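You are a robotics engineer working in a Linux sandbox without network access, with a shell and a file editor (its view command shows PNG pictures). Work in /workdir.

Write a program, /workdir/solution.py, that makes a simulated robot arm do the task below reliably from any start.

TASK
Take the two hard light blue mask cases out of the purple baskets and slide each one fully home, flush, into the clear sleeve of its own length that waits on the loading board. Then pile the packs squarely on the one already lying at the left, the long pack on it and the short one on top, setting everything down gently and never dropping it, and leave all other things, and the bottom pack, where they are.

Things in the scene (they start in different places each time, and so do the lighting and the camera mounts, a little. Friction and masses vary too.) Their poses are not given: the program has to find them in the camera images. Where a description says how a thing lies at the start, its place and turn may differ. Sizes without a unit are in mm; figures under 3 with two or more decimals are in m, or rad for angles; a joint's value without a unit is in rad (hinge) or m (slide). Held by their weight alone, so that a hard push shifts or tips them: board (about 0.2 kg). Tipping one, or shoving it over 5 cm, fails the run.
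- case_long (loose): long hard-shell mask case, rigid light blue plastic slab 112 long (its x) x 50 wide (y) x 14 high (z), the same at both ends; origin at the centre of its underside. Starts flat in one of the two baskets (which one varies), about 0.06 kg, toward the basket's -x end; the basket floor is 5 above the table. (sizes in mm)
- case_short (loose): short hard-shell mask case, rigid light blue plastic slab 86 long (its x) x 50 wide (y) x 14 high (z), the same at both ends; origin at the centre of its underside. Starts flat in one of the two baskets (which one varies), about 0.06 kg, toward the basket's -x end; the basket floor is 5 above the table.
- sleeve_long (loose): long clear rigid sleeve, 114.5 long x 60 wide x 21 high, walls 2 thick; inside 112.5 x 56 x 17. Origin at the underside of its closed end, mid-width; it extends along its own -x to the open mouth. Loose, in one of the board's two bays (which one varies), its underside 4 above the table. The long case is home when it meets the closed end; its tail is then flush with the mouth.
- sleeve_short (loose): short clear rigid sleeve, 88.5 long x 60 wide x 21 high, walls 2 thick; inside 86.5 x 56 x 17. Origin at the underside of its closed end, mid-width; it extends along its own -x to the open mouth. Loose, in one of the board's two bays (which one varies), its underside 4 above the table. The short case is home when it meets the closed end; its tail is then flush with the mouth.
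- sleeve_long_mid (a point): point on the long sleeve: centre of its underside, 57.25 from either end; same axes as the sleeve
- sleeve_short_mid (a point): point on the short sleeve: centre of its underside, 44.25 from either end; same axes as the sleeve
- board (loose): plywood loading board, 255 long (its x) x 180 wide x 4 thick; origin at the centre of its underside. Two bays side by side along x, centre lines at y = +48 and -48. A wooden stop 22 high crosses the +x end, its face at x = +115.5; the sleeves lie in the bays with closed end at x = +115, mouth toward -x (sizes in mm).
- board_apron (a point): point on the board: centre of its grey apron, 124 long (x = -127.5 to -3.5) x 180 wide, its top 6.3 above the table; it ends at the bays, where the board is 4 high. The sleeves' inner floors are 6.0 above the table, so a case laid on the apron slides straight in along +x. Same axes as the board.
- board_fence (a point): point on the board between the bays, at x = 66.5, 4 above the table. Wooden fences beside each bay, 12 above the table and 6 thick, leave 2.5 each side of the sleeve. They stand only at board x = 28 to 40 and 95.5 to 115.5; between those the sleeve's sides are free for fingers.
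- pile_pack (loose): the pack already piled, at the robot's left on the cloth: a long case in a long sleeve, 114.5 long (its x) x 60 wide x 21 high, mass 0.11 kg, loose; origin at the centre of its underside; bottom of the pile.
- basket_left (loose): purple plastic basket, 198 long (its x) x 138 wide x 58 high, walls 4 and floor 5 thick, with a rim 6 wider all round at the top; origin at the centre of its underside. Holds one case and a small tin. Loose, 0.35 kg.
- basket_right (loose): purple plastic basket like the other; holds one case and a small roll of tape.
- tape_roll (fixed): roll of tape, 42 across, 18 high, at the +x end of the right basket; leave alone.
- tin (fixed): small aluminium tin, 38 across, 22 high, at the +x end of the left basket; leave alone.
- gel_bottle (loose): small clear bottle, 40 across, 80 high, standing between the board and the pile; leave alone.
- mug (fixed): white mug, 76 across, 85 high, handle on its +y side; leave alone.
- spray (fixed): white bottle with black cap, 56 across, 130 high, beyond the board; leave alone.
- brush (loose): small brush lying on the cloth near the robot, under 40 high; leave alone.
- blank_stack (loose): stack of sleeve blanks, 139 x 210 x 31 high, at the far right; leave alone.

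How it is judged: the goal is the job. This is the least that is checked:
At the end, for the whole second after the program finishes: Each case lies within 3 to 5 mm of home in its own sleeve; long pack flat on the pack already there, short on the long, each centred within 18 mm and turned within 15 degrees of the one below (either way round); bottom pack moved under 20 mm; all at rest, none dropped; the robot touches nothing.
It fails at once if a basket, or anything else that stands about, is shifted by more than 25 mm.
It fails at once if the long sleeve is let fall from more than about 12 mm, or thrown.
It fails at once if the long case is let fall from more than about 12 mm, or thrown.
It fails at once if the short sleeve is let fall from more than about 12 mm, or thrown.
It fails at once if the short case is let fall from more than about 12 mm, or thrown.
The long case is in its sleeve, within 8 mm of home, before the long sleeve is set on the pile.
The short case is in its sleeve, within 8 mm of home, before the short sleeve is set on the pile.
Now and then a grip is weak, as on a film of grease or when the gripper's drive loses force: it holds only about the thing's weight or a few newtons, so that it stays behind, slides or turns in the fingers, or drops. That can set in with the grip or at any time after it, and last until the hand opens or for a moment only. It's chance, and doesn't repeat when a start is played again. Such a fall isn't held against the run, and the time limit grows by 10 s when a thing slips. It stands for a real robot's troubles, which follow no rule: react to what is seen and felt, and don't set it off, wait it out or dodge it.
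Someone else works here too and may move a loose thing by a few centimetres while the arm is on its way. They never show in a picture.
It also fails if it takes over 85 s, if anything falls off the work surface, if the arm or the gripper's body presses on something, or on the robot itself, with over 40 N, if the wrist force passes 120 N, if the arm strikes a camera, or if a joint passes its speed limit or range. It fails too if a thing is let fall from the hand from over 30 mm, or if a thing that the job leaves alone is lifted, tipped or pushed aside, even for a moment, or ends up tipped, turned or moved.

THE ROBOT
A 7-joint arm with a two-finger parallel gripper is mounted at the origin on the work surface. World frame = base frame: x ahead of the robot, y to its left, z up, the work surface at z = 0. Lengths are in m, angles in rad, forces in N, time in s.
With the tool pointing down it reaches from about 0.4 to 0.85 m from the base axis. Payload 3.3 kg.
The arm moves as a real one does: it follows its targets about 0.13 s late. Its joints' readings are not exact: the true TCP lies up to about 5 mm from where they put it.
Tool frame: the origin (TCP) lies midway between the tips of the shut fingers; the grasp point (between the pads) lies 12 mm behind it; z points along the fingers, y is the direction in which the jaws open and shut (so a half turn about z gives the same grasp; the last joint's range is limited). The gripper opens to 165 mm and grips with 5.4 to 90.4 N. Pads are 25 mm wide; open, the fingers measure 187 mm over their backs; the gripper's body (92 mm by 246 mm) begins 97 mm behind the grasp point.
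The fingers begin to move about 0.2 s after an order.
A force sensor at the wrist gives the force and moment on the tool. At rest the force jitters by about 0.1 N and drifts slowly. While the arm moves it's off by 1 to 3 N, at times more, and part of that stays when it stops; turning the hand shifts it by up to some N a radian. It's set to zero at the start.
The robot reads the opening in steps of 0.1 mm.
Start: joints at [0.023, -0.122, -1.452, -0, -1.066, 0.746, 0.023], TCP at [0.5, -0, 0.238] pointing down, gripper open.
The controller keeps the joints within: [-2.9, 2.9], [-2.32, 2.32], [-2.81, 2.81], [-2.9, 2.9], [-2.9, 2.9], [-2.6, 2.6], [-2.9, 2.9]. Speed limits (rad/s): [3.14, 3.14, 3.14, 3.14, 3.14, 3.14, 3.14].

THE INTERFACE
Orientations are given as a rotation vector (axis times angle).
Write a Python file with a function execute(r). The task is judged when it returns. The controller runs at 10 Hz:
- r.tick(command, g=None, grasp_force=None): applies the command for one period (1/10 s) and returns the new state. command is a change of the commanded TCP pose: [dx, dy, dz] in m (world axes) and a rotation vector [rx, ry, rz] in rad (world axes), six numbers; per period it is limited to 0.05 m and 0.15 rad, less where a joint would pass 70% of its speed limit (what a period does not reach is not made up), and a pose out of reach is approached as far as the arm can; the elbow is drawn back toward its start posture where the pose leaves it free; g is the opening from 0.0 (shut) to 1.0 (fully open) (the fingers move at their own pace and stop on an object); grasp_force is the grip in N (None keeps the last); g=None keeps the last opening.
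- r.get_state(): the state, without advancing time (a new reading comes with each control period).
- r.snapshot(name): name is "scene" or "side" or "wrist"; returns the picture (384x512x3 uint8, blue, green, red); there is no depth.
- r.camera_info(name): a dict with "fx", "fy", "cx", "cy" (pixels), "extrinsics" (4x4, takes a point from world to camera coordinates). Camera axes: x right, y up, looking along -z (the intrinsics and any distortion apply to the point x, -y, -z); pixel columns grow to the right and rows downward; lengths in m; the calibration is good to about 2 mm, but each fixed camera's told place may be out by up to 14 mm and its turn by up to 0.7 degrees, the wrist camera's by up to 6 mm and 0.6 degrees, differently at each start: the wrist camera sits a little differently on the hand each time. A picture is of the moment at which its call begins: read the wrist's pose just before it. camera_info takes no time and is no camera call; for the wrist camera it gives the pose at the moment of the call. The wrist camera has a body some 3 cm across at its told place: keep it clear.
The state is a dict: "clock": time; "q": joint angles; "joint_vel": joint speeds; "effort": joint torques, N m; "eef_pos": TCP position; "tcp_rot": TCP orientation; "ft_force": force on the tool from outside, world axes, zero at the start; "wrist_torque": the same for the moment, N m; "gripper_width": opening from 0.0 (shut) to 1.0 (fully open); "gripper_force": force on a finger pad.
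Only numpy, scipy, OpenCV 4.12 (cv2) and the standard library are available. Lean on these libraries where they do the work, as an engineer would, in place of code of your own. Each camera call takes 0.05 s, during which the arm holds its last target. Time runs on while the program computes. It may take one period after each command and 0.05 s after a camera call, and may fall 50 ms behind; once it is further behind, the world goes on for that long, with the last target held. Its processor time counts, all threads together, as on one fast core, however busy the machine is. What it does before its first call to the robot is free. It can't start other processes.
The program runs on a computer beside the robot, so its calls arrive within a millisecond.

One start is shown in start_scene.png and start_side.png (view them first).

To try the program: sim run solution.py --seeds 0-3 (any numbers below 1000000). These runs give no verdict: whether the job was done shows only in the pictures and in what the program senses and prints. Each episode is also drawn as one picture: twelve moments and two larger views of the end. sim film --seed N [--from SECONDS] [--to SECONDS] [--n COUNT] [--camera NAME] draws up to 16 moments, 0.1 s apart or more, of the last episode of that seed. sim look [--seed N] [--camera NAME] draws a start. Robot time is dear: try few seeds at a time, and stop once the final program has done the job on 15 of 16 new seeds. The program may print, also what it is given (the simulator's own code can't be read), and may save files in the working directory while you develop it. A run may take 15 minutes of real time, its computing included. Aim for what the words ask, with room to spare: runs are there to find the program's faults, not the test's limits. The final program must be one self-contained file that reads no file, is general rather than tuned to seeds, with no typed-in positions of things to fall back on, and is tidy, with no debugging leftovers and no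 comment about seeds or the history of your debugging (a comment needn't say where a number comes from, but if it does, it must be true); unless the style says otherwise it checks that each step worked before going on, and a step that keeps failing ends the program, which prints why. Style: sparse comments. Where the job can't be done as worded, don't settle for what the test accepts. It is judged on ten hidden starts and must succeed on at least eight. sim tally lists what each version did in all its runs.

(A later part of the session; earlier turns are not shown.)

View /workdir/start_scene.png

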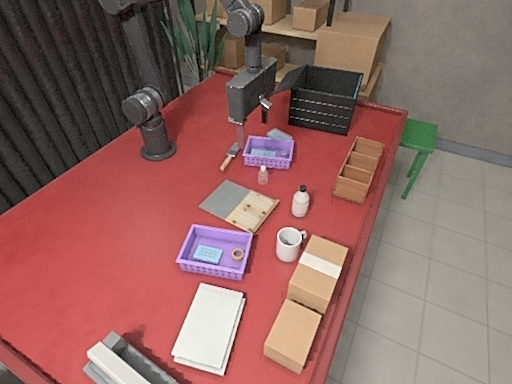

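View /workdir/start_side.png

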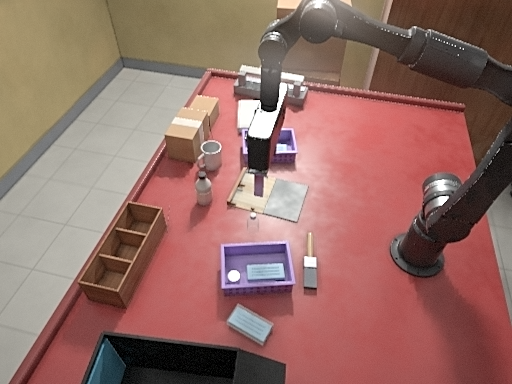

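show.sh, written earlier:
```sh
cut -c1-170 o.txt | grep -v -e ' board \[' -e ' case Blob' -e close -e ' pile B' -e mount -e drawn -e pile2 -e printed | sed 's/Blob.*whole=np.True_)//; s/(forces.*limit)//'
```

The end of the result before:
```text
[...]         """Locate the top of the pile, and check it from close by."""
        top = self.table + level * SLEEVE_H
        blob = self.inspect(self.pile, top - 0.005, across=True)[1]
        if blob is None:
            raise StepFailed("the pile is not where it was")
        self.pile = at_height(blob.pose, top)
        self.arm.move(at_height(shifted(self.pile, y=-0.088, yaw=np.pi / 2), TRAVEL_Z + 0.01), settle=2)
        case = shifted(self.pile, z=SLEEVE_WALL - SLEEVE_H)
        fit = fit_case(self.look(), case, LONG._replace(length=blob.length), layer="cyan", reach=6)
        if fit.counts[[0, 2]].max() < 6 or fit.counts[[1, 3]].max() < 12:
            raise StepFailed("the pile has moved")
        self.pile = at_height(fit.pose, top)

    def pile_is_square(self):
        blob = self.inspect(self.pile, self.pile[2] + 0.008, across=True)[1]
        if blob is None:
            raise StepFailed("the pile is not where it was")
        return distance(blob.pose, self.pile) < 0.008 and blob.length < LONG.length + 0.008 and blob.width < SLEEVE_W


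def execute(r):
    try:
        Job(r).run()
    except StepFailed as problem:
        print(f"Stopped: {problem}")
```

```bash
cd /workdir; cat vis.py job.py
```

```bash
cd /workdir; cat show.sh tail.py; sim tally | tail -30; wc -l vis.py job.py
```

```text
"""Load two mask cases into their sleeves and pile the packs on the one already lying there."""
from collections import namedtuple
from contextlib import suppress
from dataclasses import dataclass

import cv2
import numpy as np
from scipy.ndimage import gaussian_filter1d
from scipy.optimize import least_squares
from scipy.spatial.transform import Rotation

Kind = namedtuple("Kind", "name length sleeve")
LONG = Kind("long", 0.112, 0.1145)
SHORT = Kind("short", 0.086, 0.0885)
CASE_W, CASE_H = 0.050, 0.014
SLEEVE_W, SLEEVE_H, SLEEVE_WALL = 0.060, 0.021, 0.002
BOARD_HALF_L, BOARD_HALF_W, BOARD_TOP = 0.1275, 0.090, 0.004
APRON_END, APRON_TOP = -0.0035, 0.0063
BAY_Y, BAY_END = 0.048, 0.115
BASKET_FLOOR = 0.005


class StepFailed(Exception):
    pass


# Poses are arrays [x, y, z, yaw]; a pose of the hand may have its backward lean as a fifth entry.

def place(pose, points):
    """Points given in the frame of a pose, in world coordinates."""
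    c, s = np.cos(pose[3]), np.sin(pose[3])
    return np.asarray(points) @ np.array([[c, s, 0], [-s, c, 0], [0, 0, 1]]) + pose[:3]


def shifted(pose, x=0.0, y=0.0, z=0.0, yaw=0.0):
    return np.r_[place(pose, [x, y, z]), pose[3] + yaw, pose[4:]]


def at_height(pose, z):
    return np.r_[pose[:2], z, pose[3:]]


def relative(frame, pose):
    return np.r_[place(np.r_[0, 0, 0, -frame[3]], pose[:3] - frame[:3]), pose[3] - frame[3]]


def nearest_half_turn(yaw, reference):
    return reference + (yaw - reference + np.pi / 2) % np.pi - np.pi / 2


def upright(pose):
    return pose[:4]


def distance(a, b):
    return np.hypot(*(a[:2] - b[:2]))


# ---------------------------------------------------------------- pictures

class View:
    """One picture as colour ratios, which shadows hardly change, with its camera model."""

    def __init__(self, image, info, mount=np.zeros(6), free=None):
        self.image = image
        self.focal = np.array([info["fx"], info["fy"]])
        self.centre = np.array([info["cx"], info["cy"]])
        self.told = np.linalg.inv(info["extrinsics"])
        self.mount = mount
        self.free = np.ones(image.shape[:2], np.uint8) if free is None else free
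        b, g, r = cv2.split(cv2.GaussianBlur(image.astype(np.float32), (0, 0), 0.7) + 4)
        self.cool = (g - r) / (g + r)
        self.warm = (r - b) / (r + b)
        self.yellow = (g - b) / (g + b)
        self.cyan = np.maximum(self.cool, -0.04)

    def camera(self, mount=None):
        mount = self.mount if mount is None else mount
        axes = self.told[:3, :3]
        return axes @ Rotation.from_rotvec(mount[3:]).as_matrix(), self.told[:3, 3] + axes @ mount[:3]

    def project(self, points, mount=None):
        axes, origin = self.camera(mount)
        p = (points - origin) @ axes
        return self.centre + self.focal * p[..., :2] * [-1, 1] / p[..., 2:]

    def on_plane(self, pixels, z):
        axes, origin = self.camera()
        rays = np.c_[(pixels - self.centre) / self.focal * [1, -1], -np.ones(len(pixels))] @ axes.T
        return origin + rays * (z - origin[2]) / rays[:, 2:]

    @staticmethod
    def sample(layer, pixels):
        return cv2.remap(layer, pixels.astype(np.float32), None, cv2.INTER_LINEAR)

    def blue(self):
        return (self.cool > 0.02) & (self.warm < -0.045) & (self.free > 0)

    def purple(self):
        return (self.cool < -0.05) & (self.warm < -0.04) & (self.free > 0)

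    def blobs(self, mask, z, min_area):
        """Each blob's bounding rectangle on the plane z: pose, length, width, and whether it is all in view."""
        mask = cv2.morphologyEx(mask.astype(np.uint8), cv2.MORPH_OPEN, np.ones((3, 3), np.uint8))
        inner = cv2.erode(self.free, np.ones((5, 5), np.uint8), borderValue=0)
        found = []
        for contour in cv2.findContours(mask, cv2.RETR_EXTERNAL, cv2.CHAIN_APPROX_NONE)[0]:
            pixels = contour[:, 0]
            outline = self.on_plane(pixels, z)[:, :2].astype(np.float32)
            if cv2.contourArea(outline) < min_area:
                continue
            centre, (a, b), angle = cv2.minAreaRect(outline)
            yaw = nearest_half_turn(np.radians(angle + 90 * (b > a)), 0.0)
            whole = inner[pixels[:, 1], pixels[:, 0]].all()
            found.append(Blob(np.r_[centre, z, yaw], max(a, b), min(a, b), whole))
        return found


@dataclass(eq=False)
class Blob:
    pose: np.ndarray
    length: float
    width: float
    whole: bool


def hand_masks(image):
    """What the hand leaves free of a wrist picture, shut and open, from the bracket's four screw holes."""
    grey = cv2.cvtColor(image, cv2.COLOR_BGR2GRAY).astype(np.float32)
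    dark = 1 - cv2.GaussianBlur(grey, (0, 0), 2.5) / (cv2.GaussianBlur(grey, (0, 0), 8) + 10)
    near = cv2.dilate(dark, np.ones((9, 9), np.uint8))
    squares = np.array([sum(layer[115 + down:215 + down, 205 + right:310 + right] for layer, down, right in
                            ((dark, 0, 0), (dark, 0, gap), (near, gap, 0), (near, gap, gap + 3)))
                        for gap in range(74, 100)])
    gap, row, col = np.add(np.unravel_index(squares.argmax(), squares.shape), (74, 115, 205))
    shut = np.ones(grey.shape, np.uint8)
    shut[int(row - 0.38 * gap):, int(col - 0.40 * gap):int(col + 1.45 * gap)] = 0
    shut[int(row + 1.3 * gap):] = 0
    fingertips = int(0.4 * row + 148)
    shut[fingertips:, min(int(col - 0.7 * gap), 205):col] = 0
    opened = shut.copy()
    opened[fingertips:] = 0
    return shut, opened


# An edge runs from start to end in its object's frame; the layer is higher on its left if sign is 1.
Edge = namedtuple("Edge", "start end layer sign contrast")


def box_edges(view, pose, length, width, height, layer, sign, contrast):
    """The outline of a box as the view sees it: its front, left, rear and right edge."""
    eye = relative(pose, np.r_[view.camera()[1], 0])
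    x, y = length / 2, width / 2
    sides = [((x, -y), (x, y), eye[0] > x), ((x, y), (-x, y), eye[1] > y),
             ((-x, y), (-x, -y), eye[0] < -x), ((-x, -y), (x, -y), eye[1] < -y)]
    return [Edge((*a, 0 if faces_us else height), (*b, 0 if faces_us else height), layer, sign, contrast)
            for a, b, faces_us in sides]


def board_edges():
    x, y = BOARD_HALF_L, BOARD_HALF_W
    edges = [Edge((APRON_END, -y, APRON_TOP), (APRON_END, y, APRON_TOP), "warm", -1, 0.03),
             Edge((-x, y, APRON_TOP), (-x, -y, APRON_TOP), "cool", 1, 0.05)]
    for a, b, z in ((-x, APRON_END, APRON_TOP), (APRON_END, 0.026, BOARD_TOP), (0.043, 0.092, BOARD_TOP)):
        edges += [Edge((a, -y, z), (b, -y, z), "cool", 1, 0.05), Edge((b, y, z), (a, y, z), "cool", 1, 0.05)]
    return edges


Matches = namedtuple("Matches", "points pixels normals edge sought")


def match_edges(view, pose, edges, reach):
    """Search across the projected edges, up to reach pixels, for the steps of colour that belong to them."""
    offsets = np.arange(-reach - 1.5, reach + 1.6, 0.5)
    rows, sought = [], 0
    for index, edge in enumerate(edges):
        start, end = np.array(edge.start), np.array(edge.end)
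        count = max(int(np.linalg.norm(end - start) / 0.003), 3)
        points = np.linspace(start, end, count + 2)[1:-1]
        pixels = view.project(place(pose, points))
        along = pixels[-1] - pixels[0]
        normal = np.array([along[1], -along[0]]) / np.linalg.norm(along)
        scan = pixels[:, None] + offsets[:, None] * normal
        visible = view.sample(view.free, scan).all(axis=1)
        profile = edge.sign * view.sample(getattr(view, edge.layer), scan)
        slope = 2 * gaussian_filter1d(profile, 1.2, axis=1, order=1, mode="nearest")
        sought += visible.sum()
        for i in np.flatnonzero(visible):
            k = slope[i].argmax()
            if 1 < k < len(offsets) - 2 and slope[i, k] > edge.contrast / 2:
                a, b, c = slope[i, k - 1:k + 2]
                step = offsets[k] + 0.25 * (a - c) / (a - 2 * b + c - 1e-9)
                rows.append(np.r_[points[i], pixels[i] + step * normal, normal, index])
    rows = np.reshape(rows, (-1, 8))
    return Matches(rows[:, :3], rows[:, 3:5], rows[:, 5:7], rows[:, 7], sought)


def edge_errors(view, pose, matches, mount=None):
    return np.sum((view.project(place(pose, matches.points), mount) - matches.pixels) * matches.normals, axis=1)


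def robust(errors, scale=0.6):
    return scale * np.arcsinh(errors / scale)


Fit = namedtuple("Fit", "pose support counts")


def fit_edges(view, guess, edges, spread, reaches):
    """Refine a pose, loosely held to the guess by spread. Support is the share of the edges that was found."""
    pose = guess
    for reach in reaches:
        matches = match_edges(view, pose, edges, reach)
        if len(matches.points) < 8:
            return Fit(guess, 0.0, np.zeros(len(edges)))
        pose = guess + spread * least_squares(
            lambda u: np.r_[robust(edge_errors(view, guess + spread * u, matches)), 2 * u],
            (pose - guess) / spread, method="lm", xtol=1e-3, ftol=1e-4).x
    good = abs(edge_errors(view, pose, matches)) < 2.5
    return Fit(pose, good.sum() / matches.sought, np.bincount(matches.edge[good].astype(int), minlength=len(edges)))


def search_board(view, around, radius, yaws):
    """Rough board pose: the best match of grey apron, wooden bays and cloth all round in a top view."""
    cell, half = 0.004, 42
    steps = np.arange(-round(radius / cell) - half, round(radius / cell) + half + 1) * cell
    x, y = np.meshgrid(around[0] + steps, around[1] + steps)
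    pixels = view.project(np.dstack([x, y, np.full_like(x, around[2] + APRON_TOP)]))
    seen = view.sample(view.free, pixels).astype(np.float32)
    cloth = np.clip((-view.sample(view.cool, pixels) - 0.10) / 0.08, 0, 1)
    wood = np.clip((view.sample(view.yellow, pixels) - 0.015) / 0.03, 0, 1) * (1 - cloth)
    classes = cv2.merge([cloth * seen, wood * seen, (1 - cloth - wood) * seen])
    tx, ty = np.meshgrid(*[np.arange(-half, half + 1) * cell] * 2)
    best = (-np.inf, None)
    for yaw in yaws:
        u, v = tx * np.cos(yaw) + ty * np.sin(yaw), ty * np.cos(yaw) - tx * np.sin(yaw)
        inside = (abs(u) < BOARD_HALF_L) & (abs(v) < BOARD_HALF_W)
        ring = (abs(u) < BOARD_HALF_L + 0.016) & (abs(v) < BOARD_HALF_W + 0.016) & ~inside
        wanted = np.dstack([ring, inside & (u > APRON_END), inside & (u <= APRON_END)])
        template = (2.0 * wanted - 1) * (inside | ring)[..., None]
        _, score, _, (col, row) = cv2.minMaxLoc(cv2.matchTemplate(classes, template.astype(np.float32), cv2.TM_CCORR))
        if score > best[0]:
            best = (score, np.array([x[0, col + half], y[row + half, 0], around[2], yaw]))
    return best[1]


def locate_board(view, guess):
    spread = np.array([0.02, 0.02, 0.003, 0.1])
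    for attempt in range(2):
        fit = fit_edges(view, guess, board_edges(), spread, (12, 5, 3) if attempt else (6, 3))
        if fit.support > 0.55 and fit.counts[:2].sum() >= 8 and fit.counts[2:].sum() >= 10:
            return fit.pose
        guess = search_board(view, guess, 0.07, guess[3] + np.radians(np.arange(-24, 25, 4)))
    raise StepFailed("the board is not in view")


def calibrate_mount(views, boards):
    """The wrist camera's offset from its told pose that makes all views agree on one board."""
    spread = np.r_[[0.004, 0.004, 0.001], [0.007] * 3, 0.02, 0.02, 0.01, 0.05]
    start = np.r_[np.zeros(6), np.mean(boards, axis=0)]
    matches = [match_edges(view, board, board_edges(), 3) for view, board in zip(views, boards)]

    def errors(u):
        x = start + spread * u
        return np.concatenate([robust(edge_errors(v, x[6:], m, x[:6])) for v, m in zip(views, matches)] + [u])

    result = least_squares(errors, np.zeros(10), method="lm", ftol=1e-5)
    x = start + spread * result.x
    if np.percentile(abs(result.fun), 80) > 0.8 or np.linalg.norm(x[:3]) > 0.012:
        raise StepFailed("the views of the board disagree")
    return x[:6], x[6:]


def fit_case(view, guess, kind, z_spread=0.0003, yaw_spread=0.2, layer="cool", reach=8):
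    edges = box_edges(view, guess, kind.length, CASE_W, CASE_H, layer, 1, 0.012)
    return fit_edges(view, guess, edges, np.array([0.02, 0.02, z_spread, yaw_spread]), (reach, 3))


def protrusion(view, case, kind):
    """How far a case sticks out of its sleeve, signed along its x: the bare end is a deeper blue."""
    margin = 0.005
    along = np.arange(margin - kind.length / 2, kind.length / 2 - margin, 0.001)
    x, y = np.meshgrid(along, np.linspace(-0.02, 0.02, 21))
    pixels = view.project(place(case, np.dstack([x, y, np.full_like(x, CASE_H)])))
    profile = np.median(view.sample(view.warm, pixels), axis=0)
    bare = profile < np.median(profile) - 0.012
    rear, front = np.flatnonzero(bare[:35]), np.flatnonzero(bare[::-1][:35])
    if max(len(rear), len(front)) < 3:
        return 0.0
    return margin + 0.001 * front[-1] if len(front) > len(rear) else -margin - 0.001 * rear[-1]


def blue_reach(view, pose):
    """How far ahead of a pose, along its x and at its height, the blue in the picture reaches."""
    x, y = np.meshgrid(np.arange(0.04, 0.115, 0.001), np.linspace(-0.015, 0.015, 11))
    pixels = view.project(place(pose, np.dstack([x, y, np.zeros_like(x)])))
    blue = view.sample(view.blue().astype(np.uint8), pixels).mean(axis=0) > 0.5
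    if not blue.any():
        raise StepFailed("the case's nose is not in view")
    return x[0, blue].max()


def sleeve_pose(board, bay, kind):
    return shifted(board, BAY_END - kind.sleeve / 2, bay, BOARD_TOP)


def fit_sleeve(view, guess, kind):
    edges = box_edges(view, guess, kind.sleeve, SLEEVE_W, SLEEVE_H, "yellow", -1, 0.008)[1:]
    return fit_edges(view, guess, edges, np.array([0.001, 0.002, 0.0003, 0.01]), (6, 3))


def find_long_bay(view, board):
    """The long sleeve pales the wood in front of the short one's mouth."""
    x, y = np.meshgrid(np.linspace(0.007, 0.019, 7), np.linspace(-0.018, 0.018, 15))
    warmth = {}
    for bay in (BAY_Y, -BAY_Y):
        pixels = view.project(place(board, np.dstack([x, y + bay, np.full_like(x, 0.012)])))
        seen = view.sample(view.free, pixels) > 0
        if seen.mean() < 0.3:
            return None
        warmth[bay] = np.median(view.sample(view.warm, pixels)[seen])
    return min(warmth, key=warmth.get) if abs(warmth[BAY_Y] - warmth[-BAY_Y]) > 0.02 else None


# ---------------------------------------------------------------- arm

MAX_OPENING = 0.165
PAD_HALF_W = 0.0125
FIRM_GRIP, WEAK_GRIP, LIGHT_GRIP = 30.0, 12.0, 6.0


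class Blocked(StepFailed):
    pass


class WeakGrip(StepFailed):
    pass


def orientation(pose):
    return Rotation.from_euler("ZY", [pose[3], np.pi - pose[4]])


class Arm:
    """Moves the tool and watches the grip and the wrist force meanwhile."""

    def __init__(self, robot):
        self.robot = robot
        self.state = robot.get_state()
        self.aims = [np.r_[self.state["eef_pos"], 0, 0]] * 3
        self.opening = MAX_OPENING
        self.grip_force = FIRM_GRIP
        self.held = None
< truncated lines 354-615 >
...e, self.arm.aim))
            if self.last_place is not None:
                guesses.insert(int(any(distance(g, self.arm.aim) < 0.15 for g in guesses)), self.last_place)
        for guess in guesses + self.baskets[:2]:
            view, blob = self.inspect(guess, self.support_height(guess) + CASE_H)
            if blob and abs(blob.length / blob.width - kind.length / CASE_W) < 0.27:
                if distance(blob.pose, self.board) < 0.17:
                    with suppress(StepFailed):
                        self.board = locate_board(view, self.board)
                flat = at_height(blob.pose, self.support_height(blob.pose) + raised)
                layer = "cyan" if raised else "cool"
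                fit, free = (fit_case(view, flat, kind, spread, layer=layer) for spread in (0.0003, 0.02))
                dbg("case", blob, fit, free.pose[2] - flat[2], free.support)
                if free.pose[2] > flat[2] + 0.010 and free.support >= fit.support:
                    fit = free
                if fit.support > 0.5:
                    self.last_place = fit.pose
                    return view, fit.pose
        raise StepFailed("it was not found")

    def find_sleeve(self, view, kind):
        self.board = locate_board(view, self.board)
        nominal = sleeve_pose(self.board, self.bays[kind], kind)
        fit = fit_sleeve(view, nominal, kind)
        offset = relative(nominal, fit.pose)
        dbg("board", self.board, "sleeve", offset * 1e3, fit.support, fit.counts)
        if min(fit.counts[0], fit.counts[2]) < 6:
            return nominal
        return shifted(nominal, y=np.clip(offset[1], -0.0025, 0.0025), yaw=offset[3])

    # Taking and setting down

    def take(self, grasp, clear, length, width, tolerance=0.004):
        """Lower the open fingers round a thing, slowly from clear above the grasp, and grip it."""
        self.arm.move(shifted(grasp, z=clear), speed=0.2, settle=2)
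        self.arm.await_fingers()
        self.arm.move(grasp, speed=0.04, limit=6)
        self.arm.grip(length, width, tolerance)

    def lift(self, height):
        """Lift straight up what has just been gripped; if the grip feels weak, put it back and grip anew."""
        arm = self.arm
        grasp, (length, width) = arm.aim, arm.held
        for _ in range(3):
            try:
                return arm.move(shifted(grasp, z=height), firm=True)
            except WeakGrip:
                print(f"{arm.state['clock']:.1f} s: the grip is weak, gripping again")
            if arm.aim[2] > grasp[2] + 0.002:
                arm.move(at_height(grasp, min(arm.aim[2], grasp[2] + 0.018)), speed=0.2, settle=2)
                self.set_down(grasp, width + 0.010, sink=0.003)
            arm.set_fingers(width + 0.010)
            arm.await_fingers()
            arm.move(grasp, speed=0.04, limit=6)
            arm.grip(length, width)
        raise WeakGrip("the grip stays weak")

    def set_down(self, pose, opening, sink):
        """Lower what is held until it rests, with the tool at about pose, and let go.

        More than sink below the pose, the thing has slid up and the fingertips would scrape as they open.
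        """
        arm = self.arm
        rest = arm.force[2]
        with suppress(Blocked):
            arm.move(shifted(pose, z=0.002), speed=0.04, limit=5)
        arm.hold(2)
        height = arm.touch(pose[2] - 0.008, rest + 1.5)
        dbg("touch", (height - pose[2]) * 1e3)
        if height > pose[2] + 0.003:
            # It may have turned in the fingers; a light grip lets the support level it.
            arm.grip_force = LIGHT_GRIP
            arm.hold(3)
            with suppress(Blocked):
                arm.move(pose, speed=0.015, limit=8, settle=1)
            if arm.state["eef_pos"][2] > pose[2] + 0.013:
                arm.grip_force = FIRM_GRIP
                raise Blocked("something is in the way underneath")
        if height < pose[2] - sink:
            arm.move(shifted(arm.aim, z=0.003), settle=1)
        arm.set_fingers(opening)
        arm.await_fingers()

    # Loading

    def load_case(self, kind, again):
        arm = self.arm
        lead_in = LEAD_IN + (0.025 if arm.held else 0.0)
        if not arm.held:
            arm.set_fingers(CASE_OPENING)
            case = self.find_case(kind, again)[1]
            if self.entered(kind, case):
                return self.resume_push(kind, case)
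            self.pick_case(kind, case)
        sleeve = self.lead_into_mouth(kind, self.lay_on_apron(kind, lead_in))
        self.push_home(kind, sleeve, LEAD_DEPTH)

    def entered(self, kind, case):
        x, y, z, yaw = relative(sleeve_pose(self.board, self.bays[kind], kind), case)
        inside = 0.008 - (kind.sleeve + kind.length) / 2 < x < 0.008
        return inside and abs(y) < 0.008 and z < 0.01 and abs(nearest_half_turn(yaw, 0.0)) < 0.1

    def resume_push(self, kind, case):
        """Go on with a case that already lies in its sleeve's mouth."""
        tail = shifted(np.r_[case[:3], nearest_half_turn(case[3], self.board[3])], x=-kind.length / 2)
        self.arm.set_fingers(PUSH_OPENING)
        self.go_to(at_height(shifted(self.board, -0.08, self.bays[kind]), 0.06), settle=3)
        sleeve = self.find_sleeve(self.look(), kind)
        self.arm.move(shifted(tail, x=-PAD_HALF_W - 0.004, z=0.03), speed=0.2)
        self.push_home(kind, sleeve, relative(sleeve, tail)[0] + kind.sleeve / 2 + kind.length)

    def pick_case(self, kind, case):
        arm = self.arm
        self.go_to(shifted(case, x=-0.04, z=0.075), settle=3)
        fit = fit_case(self.look(), case, kind)
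        dbg("close", relative(case, fit.pose) * 1e3, fit.support, fit.counts)
        if fit.support < 0.5 or fit.counts[0] < 5:
            raise StepFailed("the case has moved")
        arm.move(at_height(fit.pose, arm.aim[2] - 0.01))
        self.take(shifted(fit.pose, z=CASE_TIP_Z), CASE_H + 0.002, kind.length, CASE_W)
        self.lift(TRAVEL_Z - arm.aim[2])

    def lay_on_apron(self, kind, lead_in):
        """Lay the held case just short of its sleeve's mouth; returns where."""
        arm = self.arm
        start = -kind.sleeve / 2 - lead_in - kind.length / 2
        spot = shifted(sleeve_pose(self.board, self.bays[kind], kind), start)
        self.last_place = spot
        for _ in range(2):
            travel = self.go_to if distance(arm.aim, spot) > 0.07 else arm.move
            travel(at_height(spot, self.table + 0.037), settle=3)
            sleeve = self.find_sleeve(self.look(), kind)
            spot = at_height(shifted(sleeve, start), self.table + APRON_TOP)
            if distance(arm.aim, spot) < 0.004:
                break
        self.last_place = spot
        self.set_down(shifted(spot, z=CASE_TIP_Z), CASE_OPENING, sink=0.0025)
        return spot

    def lead_into_mouth(self, kind, case):
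        """Regrip the case far enough back to see its nose, and slide that in, leaving room to push from behind."""
        arm = self.arm
        arm.move(shifted(case, x=kind.length / 2 - NOSE_IN_VIEW, z=CASE_TIP_Z), speed=0.15, settle=1)
        for _ in range(3):
            try:
                arm.grip(2 * PAD_HALF_W, CASE_W)
                view = self.look()
                sleeve = self.find_sleeve(view, kind)
                top = at_height(upright(arm.aim), case[2] + CASE_H)
                guess = shifted(top, x=blue_reach(view, top) - kind.length / 2, z=-CASE_H)
                fit = fit_case(view, guess, kind, yaw_spread=0.01, reach=6)
                nose = relative(shifted(sleeve, x=-kind.sleeve / 2), shifted(fit.pose, x=kind.length / 2))
                dbg("nose", nose * 1e3, fit.support, fit.counts)
                if fit.counts[0] < 5 or abs(nose[1]) > 0.006:
                    raise StepFailed("the case is not in front of its sleeve")
                lined_up = at_height(shifted(arm.aim, y=-nose[1]), case[2] + CASE_TIP_Z + 0.0005)
                arm.move(lined_up, speed=0.02, limit=15, firm=True)
                inside = np.r_[shifted(lined_up, x=LEAD_DEPTH - nose[0])[:3], sleeve[3]]
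                arm.move(inside, speed=0.03, limit=15, firm=True)
                return sleeve
            except WeakGrip:
                print(f"{arm.state['clock']:.1f} s: the grip is weak, gripping again")
            finally:
                arm.set_fingers(CASE_OPENING)
                arm.await_fingers()
        raise WeakGrip("the grip stays weak")

    def push_home(self, kind, sleeve, depth):
        """Push a case whose nose is in its sleeve by depth until it is seen to be home."""
        arm = self.arm
        mouth = -kind.sleeve / 2

        def pusher(x, lift=0.0):
            return at_height(shifted(sleeve, x - PAD_HALF_W), self.table + APRON_TOP + CASE_TIP_Z + lift)

        start = pusher(mouth + depth - kind.length - 0.003)
        arm.move(at_height(start, arm.aim[2]), speed=0.15)
        arm.set_fingers(PUSH_OPENING)
        arm.move(start, speed=0.05, limit=6)
        arm.await_fingers()
        before, self.board = self.board, locate_board(self.look(), self.board)
        dbg("board shift", relative(before, self.board) * 1e3)
        if distance(before, self.board) > 0.004:
            raise StepFailed("the case caught on the sleeve's mouth")
        for _ in range(3):
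            arm.move(pusher(mouth - 0.004), speed=0.1, limit=8)
            arm.move(pusher(mouth + OVERTRAVEL), speed=0.02, limit=8, settle=2)
            arm.move(pusher(mouth - 0.01), pusher(mouth - 0.07, 0.028), speed=0.3, settle=2)
            gap = self.gap_to_home(kind)
            if gap < 0.0015:
                return
            sleeve = sleeve_pose(self.board, self.bays[kind], kind)
            arm.move(pusher(mouth - gap - 0.006), speed=0.1, settle=2)
            mouth += 0.001
        raise StepFailed("the case would not go home")

    def gap_to_home(self, kind):
        view = self.look()
        self.board = locate_board(view, self.board)
        pack = self.last_place = sleeve_pose(self.board, self.bays[kind], kind)
        home = shifted(pack, x=(kind.sleeve - kind.length) / 2 - SLEEVE_WALL, z=SLEEVE_WALL)
        fit = fit_case(view, home, kind, yaw_spread=0.02, layer="cyan", reach=14)
        dbg("home", relative(home, fit.pose) * 1e3, fit.support, fit.counts, self.board)
        if fit.counts[2] < 6:
            raise StepFailed("the case's tail is not at the sleeve's mouth")
        return -relative(home, fit.pose)[0]

    # Piling

    def pile_pack(self, kind, level, again):
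        arm = self.arm
        if not arm.held:
            pack, out = self.find_pack(kind) if again else (self.last_place, 0.0)
            if self.in_bays(kind, pack):
                self.take_by_sides(kind, pack)
                pack = self.put_on_apron()
            self.take_by_ends(kind, pack, out)
        elif arm.held[1] == SLEEVE_W:
            self.take_by_ends(kind, self.put_on_apron(), 0.0)
        self.find_pile(level)
        grasp = end_grasp(shifted(self.pile, y=-END_GRASP_OFFSET))
        arm.move(shifted(grasp, z=0.06), shifted(grasp, z=0.016), speed=0.3, settle=2)
        self.set_down(grasp, kind.sleeve + 0.014, sink=0.005)
        if not self.pile_is_square():
            self.take_by_ends(kind, self.pile, 0.0)
            raise StepFailed("the pack did not lie squarely")

    def in_bays(self, kind, pack):
        """Whether the stop or the fences may leave no room for a finger at the pack's end."""
        x, y = relative(self.board, pack)[:2]
        return 0.015 - kind.sleeve / 2 < x < BOARD_HALF_L and abs(y) < BOARD_HALF_W

    def take_by_sides(self, kind, pack):
        arm = self.arm
        grasp = at_height(pack, self.table + BOARD_TOP + PACK_TIP_Z)
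        arm.set_fingers(PACK_OPENING)
        arm.move(at_height(grasp, arm.aim[2]))
        self.take(grasp, SLEEVE_H - 0.002, kind.sleeve, SLEEVE_W)
        self.lift(SLEEVE_H + 0.002)

    def put_on_apron(self):
        """Set the held pack down near the apron's middle, clear of the other bay."""
        arm = self.arm
        pack = shifted(self.board, -0.051, 0.3 * relative(self.board, arm.aim)[1], APRON_TOP)
        arm.move(at_height(pack, arm.aim[2]), shifted(pack, z=PACK_TIP_Z + 0.013), speed=0.3, settle=1)
        self.last_place = pack
        self.set_down(shifted(pack, z=PACK_TIP_Z - 0.001), PACK_OPENING, sink=0.006)
        return pack

    def take_by_ends(self, kind, pack, out):
        """Grip a pack end to end, which also seats a case that is out by that much and shows it to be flush."""
        arm = self.arm
        grasp = end_grasp(pack)
        above = shifted(grasp, z=SLEEVE_H + 0.004)
        opening = min(kind.sleeve + out + 0.017, MAX_OPENING)
        if distance(arm.aim, pack) < 0.01:
            arm.move(at_height(arm.aim, above[2]), speed=0.2)
            arm.set_fingers(opening)
            arm.move(above)
        else:
            arm.set_fingers(opening)
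            self.go_to(above)
        self.take(grasp, SLEEVE_H, SLEEVE_W, kind.sleeve, tolerance=0.002)
        self.lift(TRAVEL_Z - arm.aim[2])

    def find_pack(self, kind):
        """Find a pack that got away; returns its pose and how far its case sticks out."""
        if distance(self.arm.aim, self.pile) < 0.02 and self.pile_is_square():
            return self.pile, 0.0
        view, case = self.find_case(kind, True, raised=SLEEVE_WALL)
        out = protrusion(view, case, kind)
        dbg("protrusion", out)
        pack = shifted(case, x=-out / 2, z=-SLEEVE_WALL)
        return np.r_[pack[:3], nearest_half_turn(pack[3], 0.0)], abs(out)

    def find_pile(self, level):
        """Locate the top of the pile, and check it from close by."""
        top = self.table + level * SLEEVE_H
        blob = self.inspect(self.pile, top - 0.005, across=True)[1]
        if blob is None:
            raise StepFailed("the pile is not where it was")
        dbg("pile", blob, relative(self.pile, blob.pose) * 1e3)
        self.pile = at_height(blob.pose, top)
        self.arm.move(at_height(shifted(self.pile, y=-0.088, yaw=np.pi / 2), TRAVEL_Z + 0.01), settle=2)
        case = shifted(self.pile, z=SLEEVE_WALL - SLEEVE_H)
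        fit = fit_case(self.look(), case, LONG._replace(length=blob.length), layer="cyan", reach=6)
        dbg("pile2", relative(case, fit.pose) * 1e3, fit.support, fit.counts)
        if fit.counts[[0, 2]].max() < 6 or fit.counts[[1, 3]].max() < 12:
            raise StepFailed("the pile has moved")
        self.pile = at_height(fit.pose, top)

    def pile_is_square(self):
        blob = self.inspect(self.pile, self.pile[2] + 0.008, across=True)[1]
        if blob is None:
            raise StepFailed("the pile is not where it was")
        dbg("piled", blob, relative(self.pile, blob.pose) * 1e3)
        return distance(blob.pose, self.pile) < 0.008 and blob.length < LONG.length + 0.008 and blob.width < SLEEVE_W


def execute(r):
    try:
        Job(r).run()
    except StepFailed as problem:
        print(f"Stopped: {problem}")
```

```text
cut -c1-170 o.txt | grep -v -e ' board \[' -e ' case Blob' -e close -e ' pile B' -e mount -e drawn -e pile2 -e printed | sed 's/Blob.*whole=np.True_)//; s/(forces.*limit)//'

import pickle, os, traceback, hashlib
np.set_printoptions(precision=4, suppress=True, linewidth=200)
_R=[None]
def dbg(*a): print('%5.1f'%_R[0].get_state()['clock'], *[str(x).replace('array','').replace('np.float64','') if not isinstance(x,float) else round(x,4) for x in a])
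class Rec:
    def __init__(s,r): s.r=r; s.log=[]; s.shots=[]
    def get_state(s): return s.r.get_state()
    def camera_info(s,n): return s.r.camera_info(n)
    def tick(s,c,g=None,f=None):
        st=s.r.tick(c,g,f); s.log.append((np.array(c),g,st)); return st
    def snapshot(s,n):
        ci=s.r.camera_info(n); st=s.r.get_state(); im=s.r.snapshot(n); s.shots.append(dict(n=n,ci=ci,s=st,im=im)); return im
_ex=execute
def execute(r):
    rec=Rec(r); _R[0]=rec
    try: _ex(rec)
    except Exception: traceback.print_exc(file=__import__('sys').stdout)
    key='%03d'%len(os.listdir('d'))+'_'+hashlib.md5(rec.shots[0]['ci']['extrinsics'].tobytes()).hexdigest()[:4]
    print('log',key)
    pickle.dump((rec.shots,rec.log),open(f'd/{key}.pk','wb'))
versions 1-5: 50 runs
version 6, dev.py: 1 runs, on seeds 28; peak wrist force 11 N, highest fall 1 mm, largest shift of a thing to be left alone 0 mm
version 7, dev.py: 4 runs, on seeds 21-24; peak wrist force 11 N, highest fall 1 mm, largest shift of a thing to be left alone 0 mm
version 8, dev.py: 4 runs, on seeds 18,23-24,40; peak wrist force 11 N, highest fall 1 mm, largest shift of a thing to be left alone 15 mm
version 9, dev.py: 8 runs, on seeds 100-107; peak wrist force 24 N, highest fall 1 mm, largest shift of a thing to be left alone 94 mm
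version 10, dev.py: 8 runs, on seeds 108-115; peak wrist force 12 N, highest fall 1 mm, largest shift of a thing to be left alone 0 mm
version 11, inj_move.py: 1 runs, on seeds 120; peak wrist force 6 N, highest fall 0 mm, largest shift of a thing to be left alone 0 mm
version 12, inj_case.py: 1 runs, on seeds 121; peak wrist force 10 N, highest fall 82 mm, largest shift of a thing to be left alone 0 mm
version 13, inj_pack.py: 1 runs, on seeds 122; peak wrist force 10 N, highest fall 43 mm, largest shift of a thing to be left alone 18 mm
version 14, inj_draw.py: 1 runs, on seeds 123; peak wrist force 16 N, highest fall 12 mm, largest shift of a thing to be left alone 61 mm
version 15, inj_pack.py: 1 runs, on seeds 124; peak wrist force 10 N, highest fall 49 mm, largest shift of a thing to be left alone 3 mm
version 16, inj_draw.py: 1 runs, on seeds 123; peak wrist force 10 N, highest fall 10 mm, largest shift of a thing to be left alone 0 mm
version 17, inj_case.py: 1 runs, on seeds 125; peak wrist force 11 N, highest fall 73 mm, largest shift of a thing to be left alone 0 mm
The program as it stands hasn't run.
  322 vis.py
  596 job.py
  918 total
```

```bash
cd /workdir; sed -n 1,315p job.py; cat ed.py
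```

```text


# ---------------------------------------------------------------- arm

MAX_OPENING = 0.165
PAD_HALF_W = 0.0125
FIRM_GRIP, WEAK_GRIP, LIGHT_GRIP = 30.0, 12.0, 6.0


class Blocked(StepFailed):
    pass


class WeakGrip(StepFailed):
    pass


def orientation(pose):
    return Rotation.from_euler("ZY", [pose[3], np.pi - pose[4]])


class Arm:
    """Moves the tool and watches the grip and the wrist force meanwhile."""

    def __init__(self, robot):
        self.robot = robot
        self.state = robot.get_state()
        self.aims = [np.r_[self.state["eef_pos"], 0, 0]] * 3
        self.opening = MAX_OPENING
        self.grip_force = FIRM_GRIP
        self.held = None

    @property
    def aim(self):
        return self.aims[-1]

    @property
    def width(self):
        return self.state["gripper_width"] * MAX_OPENING

    @property
    def force(self):
        return np.array(self.state["ft_force"])

    def tick(self, step=np.zeros(5), trim=0.0):
        """One period. Trim, per axis or for all, feeds back the error that friction leaves in the joints."""
        due = 0.75 * self.aims[-2] + 0.25 * self.aims[-3]
        turn = orientation(due) * Rotation.from_rotvec(self.state["tcp_rot"]).inv()
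        error = np.r_[due[:3] - self.state["eef_pos"], turn.as_rotvec()]
        self.aims = self.aims[-2:] + [self.aim + step]
        turn = orientation(self.aims[-1]) * orientation(self.aims[-2]).inv()
        command = np.r_[step[:3], turn.as_rotvec()] + 0.35 * error * trim
        self.state = self.robot.tick(command, self.opening / MAX_OPENING, self.grip_force)
        if self.held and self.width < self.held[1] - 0.006:
            self.held = None
            raise StepFailed("it slipped out of the fingers")

    def hold(self, ticks):
        for _ in range(ticks):
            self.tick(trim=float(np.allclose(self.aims[0], self.aim, atol=0.003)))

    def move(self, *poses, speed=0.45, settle=0, limit=None, firm=False):
        """Go through the poses with rounded corners.

        With a force limit, track closely and stop at that force. If firm, stop when the grip feels weak.
        """
        accel = 1.0 if self.held else 1.6
        steps, start = np.zeros((0, 5)), self.aim
        for pose in poses:
            pose = np.r_[pose, 0][:5]
            leg, start = pose - start, pose
            span, turn = np.linalg.norm(leg[:3]), np.hypot(leg[3], 2 * leg[4])
            cruise = int(np.ceil(10 * max(span / speed, turn / 1.4, np.sqrt(span / accel), 0.1)))
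            ramp = int(np.ceil(10 * max(10 * span / cruise / accel, 10 * turn / cruise / 4, 0.1)))
            shares = np.convolve(np.ones(cruise), np.hanning(ramp + 2)[1:-1])
            overlap = min(2, len(steps) // 2, len(shares) // 2)
            steps = np.vstack([steps, np.zeros((len(shares) - overlap, 5))])
            steps[-len(shares):] += np.outer(shares / shares.sum(), leg)
        rest = self.force
        for step in steps:
            if firm and self.state["gripper_force"] < WEAK_GRIP:
                raise WeakGrip("the grip is weak")
            self.tick(step, float(limit is not None))
            if limit and np.linalg.norm(self.force - rest) > limit:
                self.tick(np.r_[self.state["eef_pos"] - self.aim[:3], 0, 0] - step / 2)
                raise Blocked("the hand ran into something")
        self.hold(settle)
        for _ in range(10 * (settle >= 2)):
            if np.linalg.norm(self.state["eef_pos"] - self.aim[:3]) > 0.005:
                self.hold(1)

    def touch(self, lowest, force, speed=0.008):
        """Creep down until the upward force is reached, then ease off. Returns the height of the touch."""
        while self.force[2] < force:
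            if self.aim[2] < lowest:
                raise StepFailed("nothing was felt underneath")
            self.tick(np.array([0, 0, -speed / 10, 0, 0]), trim=np.array([1, 1, 0, 1, 1, 1]))
        height = self.state["eef_pos"][2]
        self.tick(np.array([0, 0, height + 0.001 - self.aim[2], 0, 0]))
        return height

    def set_fingers(self, width):
        self.held = None
        self.opening = width

    def await_fingers(self):
        for _ in range(12):
            if abs(self.width - self.opening) < 0.002:
                return
            self.tick()
        raise StepFailed("the fingers are blocked")

    def grip(self, length, width, tolerance=0.004):
        """Close on a thing that measures width between the fingers and length across them."""
        self.set_fingers(0.0)
        self.grip_force = FIRM_GRIP
        for count in range(15):
            before = self.width
            self.tick()
            if count >= 3 and abs(self.width - before) < 0.0003:
                break
        if abs(self.width - width) > tolerance:
            raise StepFailed(f"the fingers closed to {self.width * 1000:.0f} mm, not {width * 1000:.0f} mm")
        self.held = (length, width)


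# ---------------------------------------------------------------- job

TRAVEL_Z = 0.11
LOOK_Z = 0.14
CASE_OPENING = CASE_W + 0.018
PACK_OPENING = SLEEVE_W + 0.013
PUSH_OPENING = 0.020
CASE_TIP_Z = 0.004
PACK_TIP_Z = 0.010
END_TIP_Z = 0.010
END_GRASP_OFFSET = 0.002  # a pack held by its ends sits about this far left of where it should
LEAN = np.radians(25)
LEAD_IN = 0.005
LEAD_DEPTH = 0.013
NOSE_IN_VIEW = 0.076
OVERTRAVEL = 0.0017
ATTEMPTS = 4


def end_grasp(pack):
    """The hand holding a pack by its ends. It leans to the right, as the pile may lie close to the tall crate."""
    return np.r_[shifted(pack, y=0.003, z=END_TIP_Z, yaw=np.pi / 2), LEAN]


class Job:
    def __init__(self, robot):
        self.robot = robot
        self.arm = Arm(robot)
        self.mount = np.zeros(6)
        self.masks = None
        self.table = 0.0
        self.board = None
        self.bays = {}
        self.pile = None
        self.baskets = []
        self.sightings = []
        self.last_place = None

    def run(self):
        self.attempt("surveying the table", self.survey)
        self.attempt("calibrating the hand", self.calibrate)
        for level, kind in enumerate((LONG, SHORT), 1):
            self.attempt(f"loading the {kind.name} case", self.load_case, kind)
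            self.attempt(f"piling the {kind.name} pack", self.pile_pack, kind, level)
        print("Both packs are piled.")

    def attempt(self, name, step, *args):
        for count in range(ATTEMPTS):
            try:
                if count:
                    self.withdraw()
                return step(*args, again=count > 0)
            except StepFailed as problem:
                print(f"{self.arm.state['clock']:.1f} s, {name}: {problem}")
        raise StepFailed(f"{name} failed {ATTEMPTS} times")

    def withdraw(self):
        arm = self.arm
        if not arm.held:
            arm.set_fingers(min(max(arm.width + 0.010, arm.opening), MAX_OPENING))
            arm.hold(3)
        arm.move(at_height(arm.aim, max(LOOK_Z, arm.aim[2])))

    def go_to(self, pose, **options):
        """Travel above everything that stands about."""
        arm = self.arm
        legs = [at_height(pose, max(pose[2], TRAVEL_Z))]
        if arm.aim[2] < TRAVEL_Z - 0.01:
            legs.insert(0, at_height(arm.aim, TRAVEL_Z))
        if pose[2] < TRAVEL_Z:
            legs.append(pose)
        arm.move(*legs, **options)

    # Looking

    def look(self):
        arm = self.arm
        info = self.robot.camera_info("wrist")
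        image = self.robot.snapshot("wrist")
        self.masks = self.masks or hand_masks(image)
        view = View(image, info, self.mount, self.masks[int(arm.width > 0.025)].copy())
        if arm.held:
            x, y = np.array(arm.held) / 2 + 0.003
            corners = [(a, b, c) for a in (-x, x) for b in (-y, y) for c in (-0.02, 0.02)]
            cv2.fillConvexPoly(view.free, cv2.convexHull(view.project(place(arm.aim, corners)).astype(np.int32)), 0)
        return view

    def look_around(self):
        """Blue things within reach in the fixed cameras, the best seen first. Also notes the baskets."""
        views = [View(self.robot.snapshot(name), self.robot.camera_info(name)) for name in ("scene", "side")]
        self.baskets += [b.pose for v in views for b in v.blobs(v.purple(), 0.04, 0.008)]
        blobs = [b for v in views for b in v.blobs(v.blue(), 0.018, 0.0007)
                 if b.length < 0.18 and b.width < 0.11 and 0.3 < np.hypot(*b.pose[:2]) < 0.85]
        things = []
        for blob in sorted(blobs, key=lambda b: -b.length * b.width):
            if all(distance(blob.pose, other.pose) > 0.045 for other in things):
                things.append(blob)
        return things, views[0]

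    def in_basket(self, pose):
        return any(distance(pose, basket) < 0.09 for basket in self.baskets)

    def survey(self, again):
        if again:
            self.arm.move(shifted(self.arm.aim, y=-0.06), settle=2)
        things, scene = self.look_around()
        loose = [t for t in things if not self.in_basket(t.pose)]
        if not loose:
            raise StepFailed("the bottom pack is not in view")
        self.pile = at_height(loose[0].pose, 0.0)
        self.sightings = [t for t in things if t not in loose]
        self.board = search_board(scene, np.array([0.6, 0, 0, 0]), 0.25, np.radians(np.arange(-48, 49, 8)))

    def calibrate(self, again):
        """Find the camera's mount by turning the hand over the board, and the fingertips' height by touch."""
        arm = self.arm
        arm.set_fingers(0.0)
        spot = at_height(shifted(self.board, x=-0.06), 0.0)
        views, boards = [], []
        for z, turn in ((0.13, 0.8), (0.10, -0.8), (APRON_TOP + 0.009, 0.0)):
            arm.move(shifted(spot, z=z, yaw=turn), settle=3)
            views.append(self.look())
            self.board = locate_board(views[-1], self.board)
            boards.append(self.board)
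        mount, self.board = calibrate_mount(views, boards)
        self.table = arm.touch(APRON_TOP - 0.010, arm.force[2] + 2, speed=0.01) - APRON_TOP
        mount[:3] += (self.table - self.board[2]) * views[-1].told[2, :3]
        self.board[2] = self.table
        self.mount[:] = mount
        bay = find_long_bay(views[2], self.board) or find_long_bay(views[1], self.board)
        if bay is None:
            raise StepFailed("the sleeves cannot be told apart")
        self.bays = {LONG: bay, SHORT: -bay}
        dbg("mount", self.mount * 1e3, "table", self.table, self.board, bay)

    def inspect(self, guess, z, across=False):
        """Look at the whole of the blue thing near guess: along it, left of the bracket, or across it, above."""
        guess = guess.copy()
        for _ in range(3):
            guess[3] = nearest_half_turn(guess[3], 0.0 if across else 0.5 * np.arctan2(guess[1], guess[0]))
            if across:
                self.go_to(at_height(shifted(guess, y=-0.10, yaw=np.pi / 2), LOOK_Z + 0.03), settle=3)
            else:
                self.go_to(at_height(shifted(guess, x=-0.06, y=-0.105), LOOK_Z), settle=3)
            view = self.look()
            blobs = [b for b in view.blobs(view.blue(), z, 0.0004) if distance(b.pose, guess) < 0.1]
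            if not blobs:
                break
            blob = min(blobs, key=lambda b: distance(b.pose, guess))
            blob.pose[3] = nearest_half_turn(blob.pose[3], guess[3])
            if blob.whole:
                return view, blob
            guess[:2] += 1.5 * (blob.pose[:2] - guess[:2])
        return None, None

    def support_height(self, pose):
        x, y = relative(self.board, pose)[:2]
        if abs(x) < BOARD_HALF_L and abs(y) < BOARD_HALF_W:
            return self.table + (APRON_TOP if x < APRON_END else BOARD_TOP)
        return self.table + BASKET_FLOOR * self.in_basket(pose)

    def find_case(self, kind, again, raised=0.0):
        """The pose of a case, wherever it lies off the pile. A sleeve raises it above its support."""
        guesses = [t.pose for t in sorted(self.sightings, key=lambda t: abs(t.length - kind.length))]
        if again:
            things = [t.pose for t in self.look_around()[0] if distance(t.pose, self.pile) > 0.05]
            guesses = sorted(things, key=lambda pose: distance(pose, self.arm.aim))
            if self.last_place is not None:
                guesses.insert(int(any(distance(g, self.arm.aim) < 0.15 for g in guesses)), self.last_place)
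        for guess in guesses + self.baskets[:2]:
            view, blob = self.inspect(guess, self.support_height(guess) + CASE_H)
            if blob and abs(blob.length / blob.width - kind.length / CASE_W) < 0.27:
                if distance(blob.pose, self.board) < 0.17:
                    with suppress(StepFailed):
                        self.board = locate_board(view, self.board)
                flat = at_height(blob.pose, self.support_height(blob.pose) + raised)
                layer = "cyan" if raised else "cool"
                fit, free = (fit_case(view, flat, kind, spread, layer=layer) for spread in (0.0003, 0.02))
                dbg("case", blob, fit, free.pose[2] - flat[2], free.support)
                if free.pose[2] > flat[2] + 0.010 and free.support >= fit.support:
                    fit = free
                if fit.support > 0.5:
                    self.last_place = fit.pose
                    return view, fit.pose
        raise StepFailed("it was not found")

    def find_sleeve(self, view, kind):
        self.board = locate_board(view, self.board)
        nominal = sleeve_pose(self.board, self.bays[kind], kind)
s=open('job.py').read()
def sub(a,b):
    global s
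    assert s.count(a)==1,(s.count(a),a)
    s=s.replace(a,b)
def between(a,b,new):
    global s
    i=s.index(a);j=s.index(b,i); s=s[:i]+new+s[j:]
def save(): open('job.py','w').write(s)
```

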